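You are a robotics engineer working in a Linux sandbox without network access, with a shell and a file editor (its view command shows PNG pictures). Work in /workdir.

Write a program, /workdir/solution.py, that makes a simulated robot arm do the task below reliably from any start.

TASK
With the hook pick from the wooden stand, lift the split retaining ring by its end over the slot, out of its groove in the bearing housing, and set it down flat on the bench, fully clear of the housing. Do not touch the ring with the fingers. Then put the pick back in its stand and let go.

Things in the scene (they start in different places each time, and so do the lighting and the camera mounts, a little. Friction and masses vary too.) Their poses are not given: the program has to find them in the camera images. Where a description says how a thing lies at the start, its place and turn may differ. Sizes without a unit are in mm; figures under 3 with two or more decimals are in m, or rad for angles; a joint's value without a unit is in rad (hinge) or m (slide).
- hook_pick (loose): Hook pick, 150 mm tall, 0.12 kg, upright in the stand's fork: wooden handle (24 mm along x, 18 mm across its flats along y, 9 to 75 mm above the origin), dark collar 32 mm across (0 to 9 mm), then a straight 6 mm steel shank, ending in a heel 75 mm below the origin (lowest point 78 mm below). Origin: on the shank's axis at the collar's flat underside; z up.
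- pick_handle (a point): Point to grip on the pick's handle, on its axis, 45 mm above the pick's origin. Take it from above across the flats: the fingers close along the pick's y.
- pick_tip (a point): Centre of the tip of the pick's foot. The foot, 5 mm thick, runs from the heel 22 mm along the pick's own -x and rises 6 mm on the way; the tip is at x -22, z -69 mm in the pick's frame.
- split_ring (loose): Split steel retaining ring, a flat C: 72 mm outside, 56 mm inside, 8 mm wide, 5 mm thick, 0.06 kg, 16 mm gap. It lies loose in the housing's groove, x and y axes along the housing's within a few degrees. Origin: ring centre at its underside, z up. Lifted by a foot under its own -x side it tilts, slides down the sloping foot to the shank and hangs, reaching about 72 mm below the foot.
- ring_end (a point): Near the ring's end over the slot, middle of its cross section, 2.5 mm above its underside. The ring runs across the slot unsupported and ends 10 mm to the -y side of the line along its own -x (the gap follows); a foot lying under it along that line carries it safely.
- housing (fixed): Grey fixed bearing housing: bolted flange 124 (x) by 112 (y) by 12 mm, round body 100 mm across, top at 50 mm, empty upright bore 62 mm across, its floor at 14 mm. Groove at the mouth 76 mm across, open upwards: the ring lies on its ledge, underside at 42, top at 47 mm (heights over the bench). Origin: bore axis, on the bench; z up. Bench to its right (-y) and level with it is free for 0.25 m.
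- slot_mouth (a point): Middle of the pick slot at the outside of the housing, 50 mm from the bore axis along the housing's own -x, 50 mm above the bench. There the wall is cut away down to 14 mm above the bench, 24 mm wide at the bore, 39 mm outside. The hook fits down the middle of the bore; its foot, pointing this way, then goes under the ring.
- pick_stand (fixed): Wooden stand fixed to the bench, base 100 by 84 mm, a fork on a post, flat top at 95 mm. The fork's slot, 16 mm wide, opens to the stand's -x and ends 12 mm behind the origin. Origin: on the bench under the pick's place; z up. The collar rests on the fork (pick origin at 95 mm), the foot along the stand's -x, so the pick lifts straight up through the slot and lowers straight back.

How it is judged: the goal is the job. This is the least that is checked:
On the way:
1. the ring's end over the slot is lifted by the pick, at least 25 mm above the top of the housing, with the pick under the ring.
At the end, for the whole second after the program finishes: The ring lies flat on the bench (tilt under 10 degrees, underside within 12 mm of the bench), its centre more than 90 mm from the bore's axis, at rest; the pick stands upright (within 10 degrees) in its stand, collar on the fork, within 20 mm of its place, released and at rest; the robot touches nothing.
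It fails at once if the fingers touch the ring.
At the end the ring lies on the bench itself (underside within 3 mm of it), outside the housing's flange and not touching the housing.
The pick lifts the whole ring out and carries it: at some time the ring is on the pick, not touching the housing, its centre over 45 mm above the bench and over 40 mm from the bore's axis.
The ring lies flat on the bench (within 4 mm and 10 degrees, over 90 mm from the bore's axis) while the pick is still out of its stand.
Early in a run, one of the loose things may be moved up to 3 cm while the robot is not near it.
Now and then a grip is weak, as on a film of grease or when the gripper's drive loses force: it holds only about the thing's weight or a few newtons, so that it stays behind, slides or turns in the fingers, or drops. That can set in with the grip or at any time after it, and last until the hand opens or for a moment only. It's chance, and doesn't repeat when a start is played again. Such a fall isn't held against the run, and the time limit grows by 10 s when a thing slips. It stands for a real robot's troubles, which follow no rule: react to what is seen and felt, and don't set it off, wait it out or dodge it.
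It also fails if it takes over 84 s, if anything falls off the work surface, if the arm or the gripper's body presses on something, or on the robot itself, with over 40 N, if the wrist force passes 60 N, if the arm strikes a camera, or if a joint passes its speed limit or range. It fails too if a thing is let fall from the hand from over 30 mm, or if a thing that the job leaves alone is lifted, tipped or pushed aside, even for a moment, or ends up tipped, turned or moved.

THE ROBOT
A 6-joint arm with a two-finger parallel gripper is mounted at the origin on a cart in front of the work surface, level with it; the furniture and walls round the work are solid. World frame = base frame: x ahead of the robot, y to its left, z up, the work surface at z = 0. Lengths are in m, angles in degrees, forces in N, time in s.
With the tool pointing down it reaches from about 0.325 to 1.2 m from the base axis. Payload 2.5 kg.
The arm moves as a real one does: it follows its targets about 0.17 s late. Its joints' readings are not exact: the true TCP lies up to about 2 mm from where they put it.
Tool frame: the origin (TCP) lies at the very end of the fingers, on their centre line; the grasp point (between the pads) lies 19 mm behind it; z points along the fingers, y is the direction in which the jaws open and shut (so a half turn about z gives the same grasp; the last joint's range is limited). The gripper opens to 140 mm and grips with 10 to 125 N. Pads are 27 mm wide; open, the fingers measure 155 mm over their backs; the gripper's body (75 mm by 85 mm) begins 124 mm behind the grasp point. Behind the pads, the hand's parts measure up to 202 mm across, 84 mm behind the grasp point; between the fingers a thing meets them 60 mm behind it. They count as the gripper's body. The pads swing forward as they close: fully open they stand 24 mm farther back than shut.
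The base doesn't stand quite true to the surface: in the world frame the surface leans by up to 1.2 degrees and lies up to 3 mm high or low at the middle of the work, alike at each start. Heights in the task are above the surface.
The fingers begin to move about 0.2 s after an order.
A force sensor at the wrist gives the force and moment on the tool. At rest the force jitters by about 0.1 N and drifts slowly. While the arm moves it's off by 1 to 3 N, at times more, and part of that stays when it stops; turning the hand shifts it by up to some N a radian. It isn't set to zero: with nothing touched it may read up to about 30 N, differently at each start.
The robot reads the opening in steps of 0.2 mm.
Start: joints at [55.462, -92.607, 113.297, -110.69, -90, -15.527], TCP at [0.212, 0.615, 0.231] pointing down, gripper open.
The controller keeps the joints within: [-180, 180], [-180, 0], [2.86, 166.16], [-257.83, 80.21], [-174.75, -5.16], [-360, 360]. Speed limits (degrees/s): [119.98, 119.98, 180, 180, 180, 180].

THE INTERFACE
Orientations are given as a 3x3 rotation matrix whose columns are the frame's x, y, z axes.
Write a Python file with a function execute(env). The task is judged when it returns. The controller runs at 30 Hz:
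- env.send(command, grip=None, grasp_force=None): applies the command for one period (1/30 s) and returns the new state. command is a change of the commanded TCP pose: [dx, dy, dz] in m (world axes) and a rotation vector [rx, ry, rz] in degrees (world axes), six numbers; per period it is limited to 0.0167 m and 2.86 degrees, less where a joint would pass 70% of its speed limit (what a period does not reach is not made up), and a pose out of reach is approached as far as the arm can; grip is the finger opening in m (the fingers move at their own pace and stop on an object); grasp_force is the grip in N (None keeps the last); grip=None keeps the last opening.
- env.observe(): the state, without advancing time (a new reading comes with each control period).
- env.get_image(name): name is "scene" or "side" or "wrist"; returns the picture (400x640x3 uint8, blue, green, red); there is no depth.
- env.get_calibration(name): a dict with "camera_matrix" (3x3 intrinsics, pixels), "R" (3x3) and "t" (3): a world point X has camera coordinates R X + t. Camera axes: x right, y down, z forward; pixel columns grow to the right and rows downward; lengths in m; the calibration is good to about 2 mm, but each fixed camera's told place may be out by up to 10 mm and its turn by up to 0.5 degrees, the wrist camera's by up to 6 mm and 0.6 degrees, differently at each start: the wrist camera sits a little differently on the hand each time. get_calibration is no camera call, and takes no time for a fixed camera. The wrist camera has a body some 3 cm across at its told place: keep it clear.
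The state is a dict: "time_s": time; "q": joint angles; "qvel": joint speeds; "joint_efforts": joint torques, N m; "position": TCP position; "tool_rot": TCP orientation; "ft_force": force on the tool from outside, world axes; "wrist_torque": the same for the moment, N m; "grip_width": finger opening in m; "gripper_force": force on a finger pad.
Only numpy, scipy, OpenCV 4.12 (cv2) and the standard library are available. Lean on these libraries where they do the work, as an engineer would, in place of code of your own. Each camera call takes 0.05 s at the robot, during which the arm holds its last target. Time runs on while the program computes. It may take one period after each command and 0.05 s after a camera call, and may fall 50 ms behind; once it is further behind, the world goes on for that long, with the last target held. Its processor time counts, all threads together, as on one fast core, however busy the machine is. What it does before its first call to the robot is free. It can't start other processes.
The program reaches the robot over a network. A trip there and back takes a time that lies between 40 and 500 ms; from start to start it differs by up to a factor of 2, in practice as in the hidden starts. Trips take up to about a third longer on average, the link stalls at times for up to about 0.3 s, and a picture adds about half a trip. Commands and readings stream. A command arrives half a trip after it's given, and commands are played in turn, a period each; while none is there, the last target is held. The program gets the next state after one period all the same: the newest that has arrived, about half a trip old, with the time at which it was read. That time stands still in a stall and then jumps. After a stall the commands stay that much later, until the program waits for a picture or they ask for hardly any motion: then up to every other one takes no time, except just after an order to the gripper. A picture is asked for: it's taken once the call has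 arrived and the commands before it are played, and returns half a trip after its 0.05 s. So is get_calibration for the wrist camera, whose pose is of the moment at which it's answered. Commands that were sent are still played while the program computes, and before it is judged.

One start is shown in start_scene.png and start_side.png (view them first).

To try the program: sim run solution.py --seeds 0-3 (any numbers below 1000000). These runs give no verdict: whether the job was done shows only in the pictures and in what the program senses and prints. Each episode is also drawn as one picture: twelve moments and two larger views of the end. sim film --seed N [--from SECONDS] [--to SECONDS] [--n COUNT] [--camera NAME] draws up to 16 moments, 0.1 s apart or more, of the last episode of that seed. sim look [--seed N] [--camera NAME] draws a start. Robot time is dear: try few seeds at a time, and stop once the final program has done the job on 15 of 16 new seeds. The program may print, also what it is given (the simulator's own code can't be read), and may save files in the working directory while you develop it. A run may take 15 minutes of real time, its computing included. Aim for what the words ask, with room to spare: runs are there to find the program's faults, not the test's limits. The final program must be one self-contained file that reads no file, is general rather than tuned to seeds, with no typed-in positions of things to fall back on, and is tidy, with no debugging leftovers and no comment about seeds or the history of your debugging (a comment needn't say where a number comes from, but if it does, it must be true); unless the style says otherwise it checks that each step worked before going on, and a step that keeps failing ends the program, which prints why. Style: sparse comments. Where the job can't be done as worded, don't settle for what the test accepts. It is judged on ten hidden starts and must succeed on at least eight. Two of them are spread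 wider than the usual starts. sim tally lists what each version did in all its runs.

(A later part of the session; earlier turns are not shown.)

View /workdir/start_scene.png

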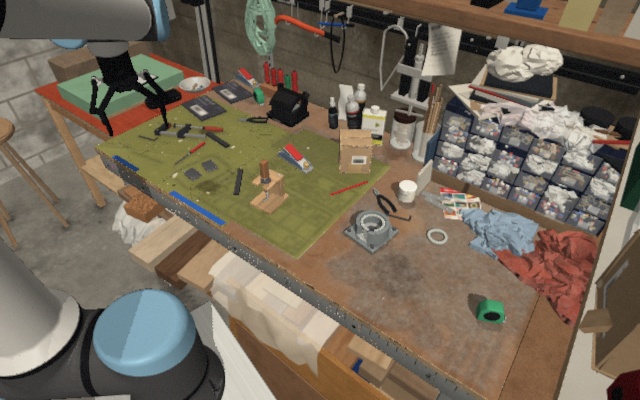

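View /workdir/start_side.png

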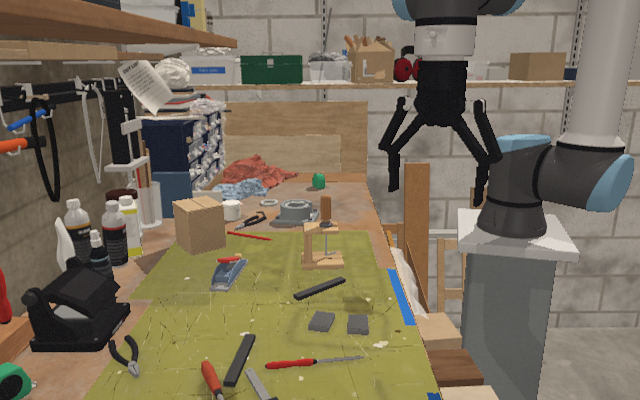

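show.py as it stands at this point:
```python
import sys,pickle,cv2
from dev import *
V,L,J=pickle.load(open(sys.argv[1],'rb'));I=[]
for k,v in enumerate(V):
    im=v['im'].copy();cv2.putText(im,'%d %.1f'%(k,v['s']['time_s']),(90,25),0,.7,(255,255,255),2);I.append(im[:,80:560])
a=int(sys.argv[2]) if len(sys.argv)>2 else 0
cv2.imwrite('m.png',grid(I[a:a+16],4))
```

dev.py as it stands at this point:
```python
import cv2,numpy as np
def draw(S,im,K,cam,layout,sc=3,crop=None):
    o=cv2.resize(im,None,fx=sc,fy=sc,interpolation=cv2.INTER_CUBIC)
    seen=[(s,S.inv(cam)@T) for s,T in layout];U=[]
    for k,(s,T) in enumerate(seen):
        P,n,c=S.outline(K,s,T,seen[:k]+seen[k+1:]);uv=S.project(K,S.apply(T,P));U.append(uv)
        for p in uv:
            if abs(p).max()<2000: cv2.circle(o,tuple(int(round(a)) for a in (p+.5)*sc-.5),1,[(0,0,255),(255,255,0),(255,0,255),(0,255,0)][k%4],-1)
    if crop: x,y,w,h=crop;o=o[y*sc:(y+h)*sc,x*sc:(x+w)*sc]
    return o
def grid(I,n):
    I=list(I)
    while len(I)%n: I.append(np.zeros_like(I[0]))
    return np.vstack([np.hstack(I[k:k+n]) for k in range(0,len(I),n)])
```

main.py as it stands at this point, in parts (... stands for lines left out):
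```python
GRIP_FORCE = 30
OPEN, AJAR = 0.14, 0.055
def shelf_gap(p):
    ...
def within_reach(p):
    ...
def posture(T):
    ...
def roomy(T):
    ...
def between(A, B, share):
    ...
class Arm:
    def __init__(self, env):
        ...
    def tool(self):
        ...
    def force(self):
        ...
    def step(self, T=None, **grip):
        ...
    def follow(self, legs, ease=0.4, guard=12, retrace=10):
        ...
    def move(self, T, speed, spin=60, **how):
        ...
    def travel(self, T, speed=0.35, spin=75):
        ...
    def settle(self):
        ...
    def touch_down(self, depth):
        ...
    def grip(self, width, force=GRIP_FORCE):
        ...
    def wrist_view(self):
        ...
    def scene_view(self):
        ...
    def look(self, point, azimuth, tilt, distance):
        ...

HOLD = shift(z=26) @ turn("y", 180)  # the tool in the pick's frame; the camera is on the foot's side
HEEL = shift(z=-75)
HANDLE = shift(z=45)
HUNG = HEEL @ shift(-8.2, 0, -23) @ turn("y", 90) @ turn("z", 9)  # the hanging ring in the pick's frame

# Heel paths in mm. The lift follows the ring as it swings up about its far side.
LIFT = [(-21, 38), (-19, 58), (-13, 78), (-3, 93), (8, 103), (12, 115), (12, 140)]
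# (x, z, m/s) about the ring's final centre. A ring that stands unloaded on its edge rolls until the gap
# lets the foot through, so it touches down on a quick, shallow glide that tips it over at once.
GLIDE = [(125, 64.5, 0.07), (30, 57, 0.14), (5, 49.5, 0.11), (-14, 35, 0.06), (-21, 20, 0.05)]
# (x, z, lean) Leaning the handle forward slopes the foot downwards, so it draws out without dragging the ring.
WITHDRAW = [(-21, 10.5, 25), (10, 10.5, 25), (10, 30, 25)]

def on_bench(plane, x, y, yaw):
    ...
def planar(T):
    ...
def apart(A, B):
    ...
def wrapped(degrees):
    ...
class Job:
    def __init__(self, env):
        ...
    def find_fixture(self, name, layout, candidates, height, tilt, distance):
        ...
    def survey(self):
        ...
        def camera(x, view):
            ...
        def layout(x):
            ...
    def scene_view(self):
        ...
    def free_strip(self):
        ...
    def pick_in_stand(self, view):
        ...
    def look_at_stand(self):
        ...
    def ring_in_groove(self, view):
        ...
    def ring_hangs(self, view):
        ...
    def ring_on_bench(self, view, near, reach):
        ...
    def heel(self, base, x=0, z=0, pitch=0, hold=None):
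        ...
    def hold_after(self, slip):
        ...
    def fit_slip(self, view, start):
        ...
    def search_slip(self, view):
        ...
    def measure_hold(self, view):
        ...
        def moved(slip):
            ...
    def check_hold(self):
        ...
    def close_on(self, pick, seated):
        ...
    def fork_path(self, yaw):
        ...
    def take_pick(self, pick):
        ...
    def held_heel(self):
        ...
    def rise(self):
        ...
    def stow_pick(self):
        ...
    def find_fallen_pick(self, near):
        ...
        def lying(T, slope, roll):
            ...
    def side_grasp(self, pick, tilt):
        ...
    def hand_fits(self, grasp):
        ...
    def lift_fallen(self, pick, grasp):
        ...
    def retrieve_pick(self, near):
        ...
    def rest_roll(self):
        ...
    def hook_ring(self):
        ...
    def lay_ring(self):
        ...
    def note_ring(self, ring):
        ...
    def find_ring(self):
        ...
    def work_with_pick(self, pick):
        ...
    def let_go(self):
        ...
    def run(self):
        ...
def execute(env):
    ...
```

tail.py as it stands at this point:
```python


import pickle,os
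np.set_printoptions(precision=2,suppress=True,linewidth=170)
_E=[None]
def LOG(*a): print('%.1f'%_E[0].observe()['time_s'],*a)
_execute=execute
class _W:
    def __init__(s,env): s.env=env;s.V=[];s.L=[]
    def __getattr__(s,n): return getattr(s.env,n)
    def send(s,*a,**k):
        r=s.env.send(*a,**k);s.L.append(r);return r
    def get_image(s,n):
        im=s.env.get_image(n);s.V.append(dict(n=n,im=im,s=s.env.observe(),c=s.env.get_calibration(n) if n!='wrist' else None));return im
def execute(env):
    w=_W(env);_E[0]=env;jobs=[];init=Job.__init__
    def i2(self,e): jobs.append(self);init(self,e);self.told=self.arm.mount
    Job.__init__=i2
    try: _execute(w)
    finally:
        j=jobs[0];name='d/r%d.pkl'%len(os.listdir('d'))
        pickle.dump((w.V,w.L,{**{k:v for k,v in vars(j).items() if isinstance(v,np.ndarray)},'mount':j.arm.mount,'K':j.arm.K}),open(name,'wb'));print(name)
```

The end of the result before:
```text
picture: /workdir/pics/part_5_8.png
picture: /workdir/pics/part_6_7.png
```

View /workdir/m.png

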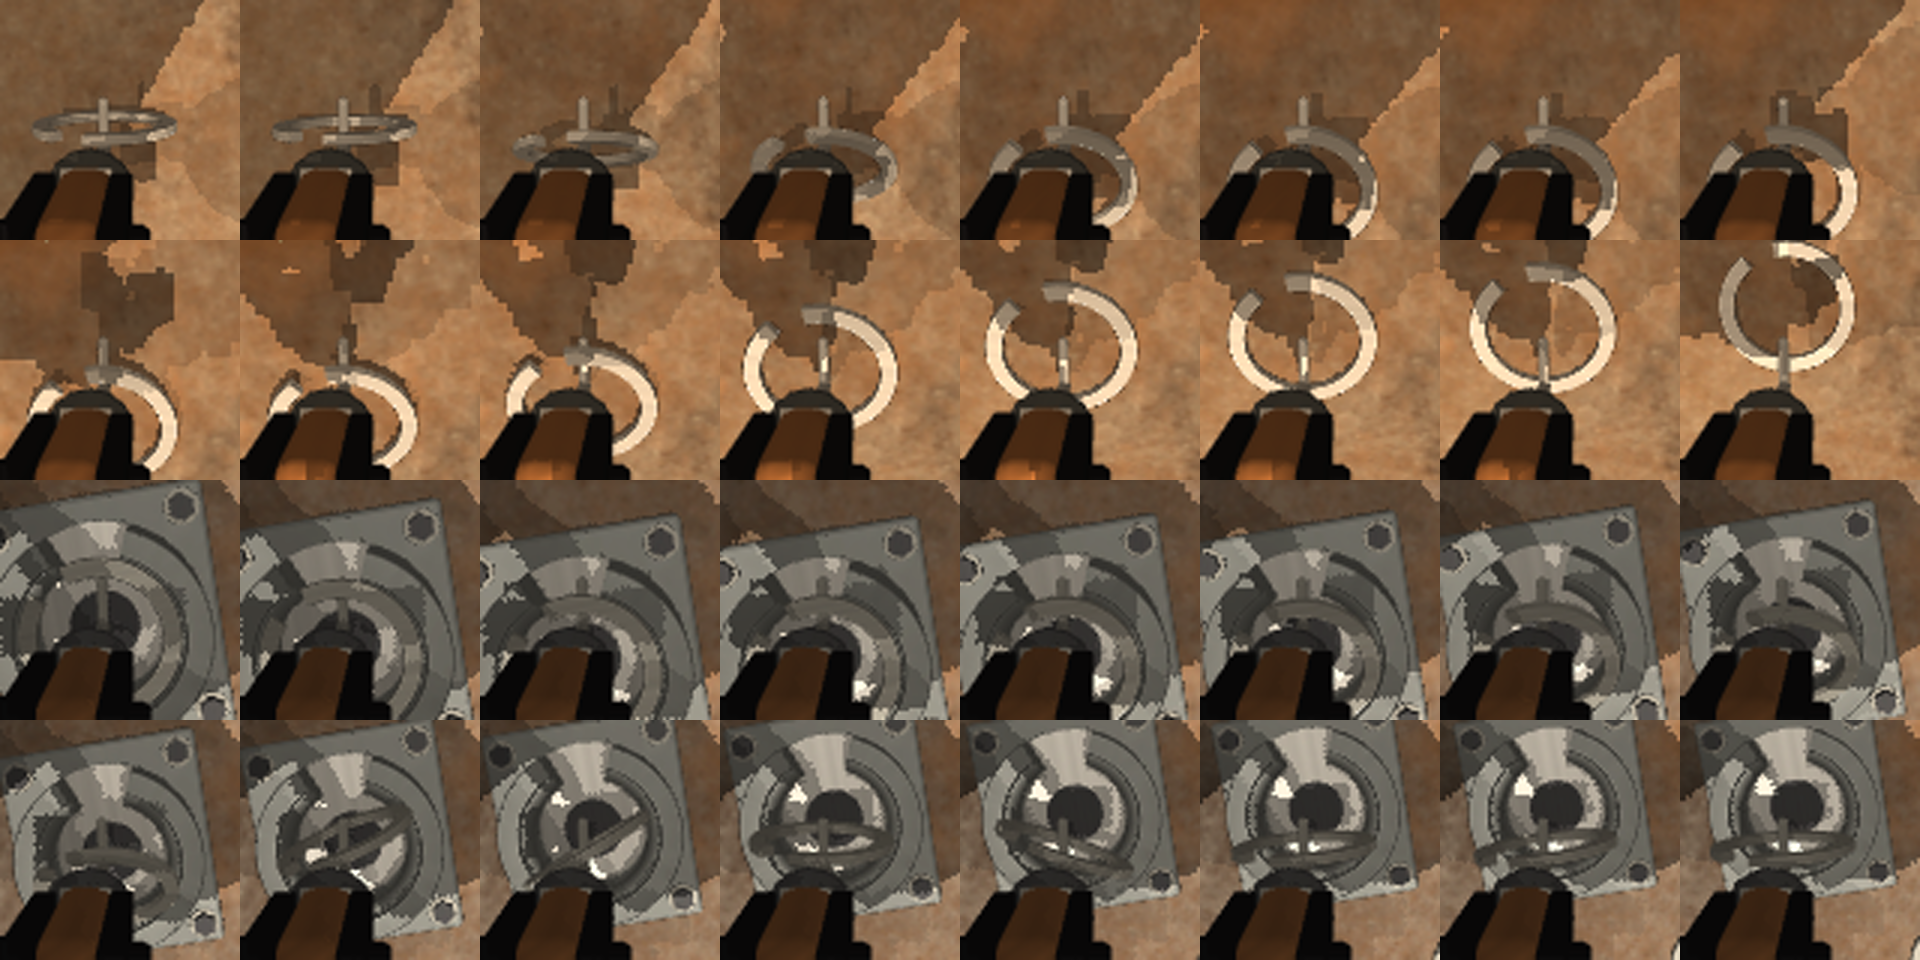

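```bash
cd /workdir; python3 - <<'E'
s=open('main.py').read()
s=s.replace("LIFT = [(-21, 38), (-19, 58), (-13, 78), (-3, 93), (8, 103), (12, 115), (12, 140)]","LIFT = [(-21, 38), (-20, 56), (-16, 72), (-7, 85), (3, 95), (14, 102), (21, 108), (23, 118), (23, 140)]")
open('main.py','w').write(s)
s=open('tail.py').read()
s=s.replace("        r=s.env.send(*a,**k)","""        t=s.env.observe()['time_s']
        if DROP and t>DROP[0] and not k:
            s.n=getattr(s,'n_',0)
            s.n_=s.n+1
            if s.n==0: k=dict(grip=DROP[1])
            if s.n==DROP[2]: k=dict(grip=0.)
        r=s.env.send(*a,**k)""").replace("    def __getattr__(s,n): return getattr(s.env,n)","    n_=0\n    def __getattr__(s,n): return getattr(s.env,n)")
s=s.replace("name='d/r%d.pkl'%len(os.listdir('d'))","name='d/r%d.pkl'%len(os.listdir('d'))")
open('tail.py','w').write(s)
E
cat > mk.sh <<'E'
cat vis.py main.py tail.py > ${2:-devsol.py}; echo "DROP=$1" >> ${2:-devsol.py}
E
sh mk.sh "(16.0,.03,9)"; sim run devsol.py --seeds 8 | cut -c1-190 | grep -v " hold "
```

```text
seed 8: ran (79.18 s, 3.17 s of it while the program computed)
  peaks (forces smoothed over 0.04 s; joint_speed as a share of its limit): {'wrist_N': 7.87, 'joint_speed': 0.7}
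  printed:
    3.4 stand 0.6445082426071167 -8.0
    5.4 housing 0.6175537109375 -12.0
    7.7 side 0
    10.1 fit [   1.74   -3.22    0.98   -2.05   -5.71   -6.28   -3.83    1.41   -5.36   -1.03   -3.61    3.15   -0.36    8.87   -7.82  473.3   278.95 -167.47  499.38  -27.47 -207.16
        0.21   -1.17    9.97   -0.3     0.23] [1.   0.95 0.95 0.97 0.   0.   0.79 0.94 0.96 0.62 0.86 0.9  1.   0.93 0.92 0.98 0.94 1.   0.92 0.89]
    10.3 strip [  44.   -164.21    1.67] 0.0019878700646833217
    10.4 in stand [ 0.36 -1.22 -0.01] -0.25861847953950634 0.9285714285714286
    13.0 closed 0.017404 [-0.12 -0.2  -1.24  0.04  0.    0.02] 1.0
    16.7 s: the pick fell from the fingers
    19.8 fallen 0.5583092570304871 [ 0.53 -0.25  0.02]
    23.5 fallen fit [ 0.53 -0.25  0.02] [-0.31  0.95 -0.11] [-0.02 -0.99] [np.float64(0.92), np.float64(0.82), np.float64(0.81), np.float64(0.84), np.float64(0.92), np.float64(0.67)]
    29.1 closed 0.020839 [-0.27  0.    0.97 -0.41 -0.14  0.17] 0.8452846369094397
    37.3 seat [-0.06 -0.03 96.74]
    42.9 in stand [-1.01  2.2   0.02] 0.5609803930085411 0.9191919191919192
    45.4 closed 0.017404 [-0.11 -0.22 -1.31  0.04 -0.04  0.1 ] 0.8448275862068966
    56.4 HOLD [ 0.04  0.08 -2.73 -0.13  0.46 -0.01] 2.9 0.63
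    60.0 hangs 0.5421265363693237
    68.1 on bench [ 0.54 -0.29  1.28] 1.2880289758850616 0.00458337603978728 0.9984349652755359
    75.0 seat [-0.02  0.   94.85]
    77.8 in stand [ 0.14  0.31 -0.  ] 0.2581089398707674 0.8979591836734694
    done: the ring lies on the bench and the pick is back in its stand
    d/r14.pkl
seed 8 drawn, picture: /workdir/pics/film_16_8.png
1 run
```

View /workdir/pics/film_16_8.png

```bash
cd /workdir; python3 show.py d/r14.pkl 7; python3 - <<'E'
import pickle,numpy as np
V,L,J=pickle.load(open('d/r14.pkl','rb'))
for s in L[::20]:
    if 16<s['time_s']<44: print(round(s['time_s'],1),s['position'].round(3),s['q'].round(),s['qvel'].round(),round(s['grip_width'],3))
E
cp m.png m2.png; sim film --seed 8 --from 52.8 --to 56 --n 16 --camera wrist;python3 -c "
import cv2,numpy as np,glob,os
from dev import *
I=[]
for f in sorted(glob.glob('pics/part*'),key=os.path.getmtime)[-1:]:
  a=cv2.imread(f)
  I+=[cv2.resize(a[225*r+65:225*r+145,300*c+100:300*c+180],None,fx=3,fy=3,interpolation=cv2.INTER_CUBIC) for r in range(4) for c in range(4)]
cv2.imwrite('m.png',grid(I,8))"
```

View /workdir/m2.png

View /workdir/m.png

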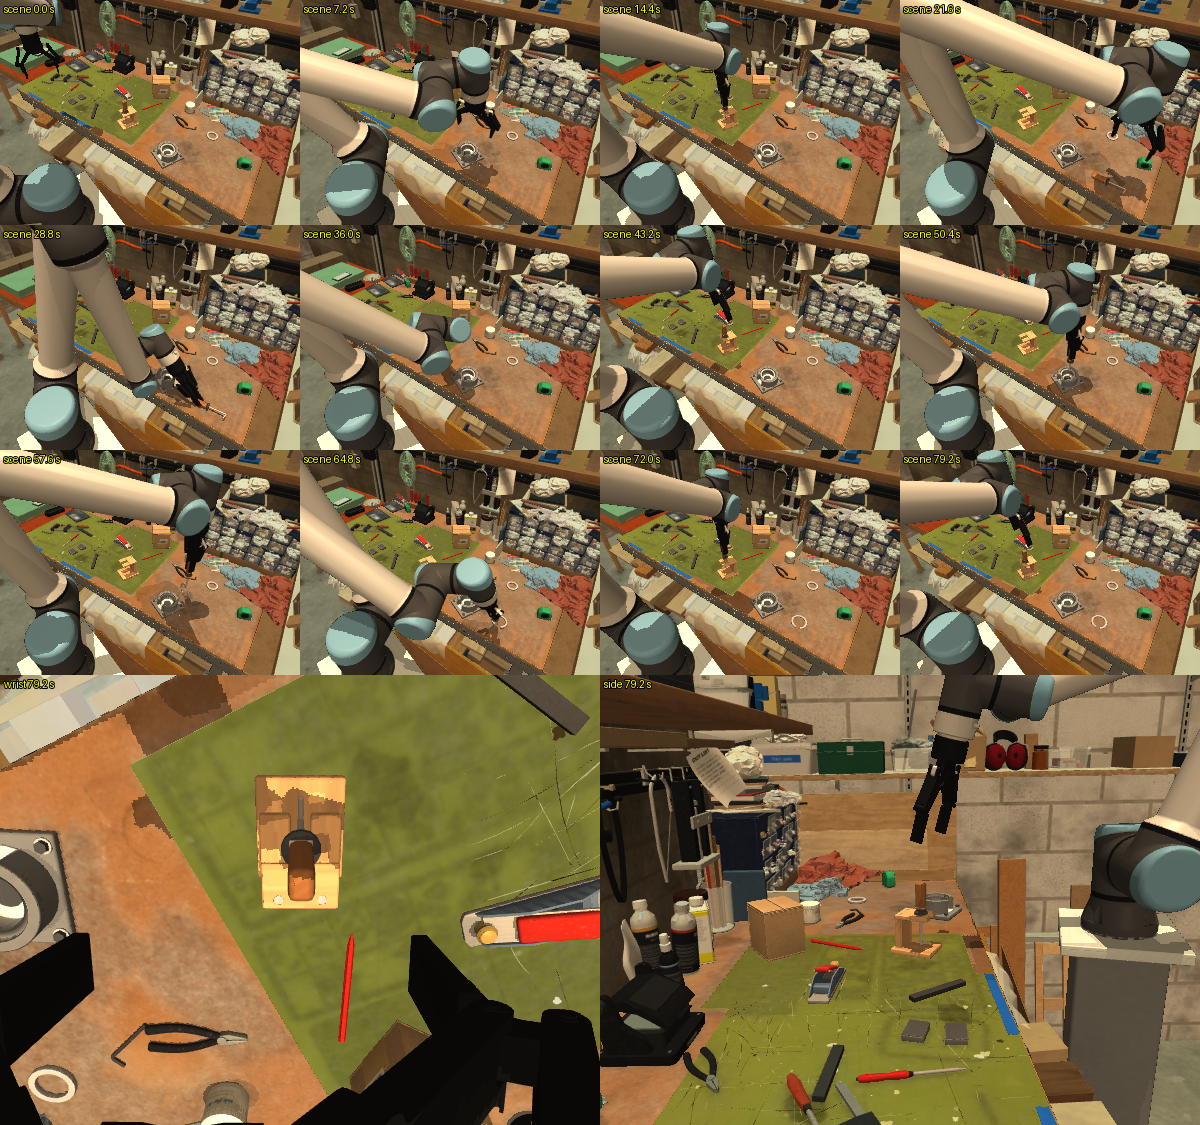

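```text
16.3 [0.494 0.061 0.229] [ -13. -109.  127. -108.  -90. -175.] [-35.  -1.   1.   0.   0. -24.] 0.017
16.9 [ 0.502 -0.027  0.229] [ -23. -109.  126. -108.  -90. -182.] [-0.  0.  0. -0.  0. -0.] 0.0
17.6 [ 0.502 -0.027  0.229] [ -23. -109.  126. -108.  -90. -182.] [-0. -0. -0.  0.  0.  0.] 0.055
18.3 [ 0.502 -0.028  0.259] [ -23. -110.  124. -105.  -90. -182.] [ 0. -0. -1.  2. -0. -1.] 0.055
19.0 [ 0.523 -0.048  0.348] [ -25. -108.  114.  -96.  -90. -204.] [-1.  1. -4.  4.  0. -9.] 0.14
20.2 [ 0.526 -0.059  0.345] [ -26. -108.  114.  -96.  -90. -206.] [-12.   5.   5.  -9.  -0. -12.] 0.14
20.9 [ 0.552 -0.209  0.256] [ -38. -100.  117. -107.  -90. -218.] [-6.  6.  0. -7.  0. -6.] 0.14
21.7 [ 0.562 -0.267  0.221] [ -42.  -95.  117. -112.  -90. -222.] [-0. -0.  0.  0. -0.  0.] 0.14
22.4 [ 0.501 -0.267  0.212] [ -56. -109.  132. -123.  -76. -234.] [-39. -32.  34. -17.  38. -34.] 0.14
23.7 [ 0.487 -0.267  0.21 ] [ -60. -113.  136. -125.  -71. -239.] [ 0.  0. -0. -0. -0. -1.] 0.14
24.4 [ 0.492 -0.247  0.194] [ -47. -109.  135. -130.  -87. -256.] [ 30.   7.   1. -14. -36. -39.] 0.055
25.1 [ 0.501 -0.216  0.17 ] [ -29. -105.  139. -144. -109. -285.] [ 24.   9.  11. -32. -31. -51.] 0.055
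25.7 [ 0.507 -0.193  0.152] [ -19.  -99.  146. -165. -122. -314.] [ 2.  2.  2. -6. -2. -7.] 0.055
26.4 [ 0.507 -0.193  0.152] [ -19.  -99.  146. -165. -122. -315.] [ 0.  1.  1. -2. -0.  0.] 0.055
27.1 [ 0.508 -0.193  0.077] [ -19.  -88.  150. -180. -122. -315.] [ -0.  24.   5. -29.  -0.  -0.] 0.055
27.7 [ 0.512 -0.207  0.026] [ -21.  -78.  151. -191. -121. -317.] [ -4.   8.  -0. -10.   2.  -4.] 0.055
28.4 [ 0.515 -0.218  0.012] [ -22.  -76.  150. -194. -121. -318.] [-0.  0. -0. -0. -0. -0.] 0.055
29.2 [ 0.516 -0.218  0.013] [ -22.  -76.  150. -194. -121. -318.] [ 0.  0.  0.  0.  0. -0.] 0.021
29.9 [ 0.516 -0.218  0.068] [ -22.  -85.  149. -183. -121. -318.] [  0. -24.  -5.  29.   0.  -0.] 0.021
30.6 [ 0.516 -0.218  0.158] [ -22.  -98.  145. -167. -121. -318.] [-0. -6. -3.  9.  0.  0.] 0.021
31.4 [ 0.515 -0.212  0.163] [ -22.  -99.  145. -164. -120. -317.] [  2. -13.  -6.  35.  12.  15.] 0.021
32.1 [ 0.501 -0.04   0.189] [ -22. -111.  135. -123.  -93. -301.] [ -6.  -8. -11.  44.  49.  14.] 0.021
32.7 [0.483 0.158 0.219] [ -26. -114.  134. -102.  -60. -296.] [-3. -1.  8. 20. 50.  2.] 0.021
33.4 [0.472 0.283 0.239] [ -25. -113.  140.  -97.  -38. -295.] [0. 0. 1. 0. 2. 0.] 0.021
34.2 [0.472 0.284 0.231] [ -25. -113.  141.  -98.  -38. -295.] [ -0.   5.   6. -11.  -0.  -0.] 0.021
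34.9 [0.473 0.284 0.167] [ -25. -107.  145. -108.  -38. -295.] [ -0.  10.   7. -17.  -0.  -0.] 0.021
35.7 [0.473 0.283 0.144] [ -25. -105.  147. -112.  -38. -295.] [-0.  0.  0. -0. -0. -0.] 0.021
36.4 [0.473 0.283 0.134] [ -25. -104.  147. -114.  -38. -295.] [-0.  0.  0. -0. -0.  0.] 0.021
37.1 [0.473 0.283 0.132] [ -25. -103.  147. -114.  -38. -295.] [ 0.  0.  0. -1.  0. -0.] 0.021
37.7 [0.473 0.283 0.132] [ -25. -103.  147. -114.  -38. -295.] [ 0.  0. -0.  0. -0. -0.] 0.054
38.4 [0.471 0.27  0.141] [ -27. -105.  147. -110.  -39. -298.] [-15. -12.  -7.  35.  -6. -22.] 0.055
39.1 [0.462 0.224 0.175] [ -34. -110.  143.  -95.  -42. -308.] [-0. -2.  0. -1. -0.  3.] 0.057
39.7 [0.461 0.236 0.197] [ -26. -126.  149. -119.  -49. -251.] [ 36. -13.   1. -54. -38. 125.] 0.14
40.4 [0.461 0.25  0.227] [   3. -120.  141. -133.  -81. -186.] [ 47.  24. -28.  17. -58.  99.] 0.14
41.1 [0.462 0.259 0.244] [  14. -113.  132. -124.  -95. -160.] [ 0.  0. -0.  0. -0.  1.] 0.14
41.7 [0.462 0.259 0.244] [  14. -113.  132. -124.  -95. -159.] [-0.  0.  0.  0.  0. -0.] 0.14
42.4 [0.462 0.259 0.245] [  14. -112.  131. -123.  -95. -158.] [ 3.  3. -4.  5. -4.  9.] 0.14
43.3 [0.462 0.26  0.244] [  14. -112.  131. -122.  -96. -157.] [-1.  6. -3.  5.  3. -1.] 0.12
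44.0 [0.472 0.282 0.159] [  13. -100.  128. -118.  -91. -158.] [ -0.   6.   6. -11.   0.  -0.] 0.055
picture: /workdir/pics/part_7_8.png
```

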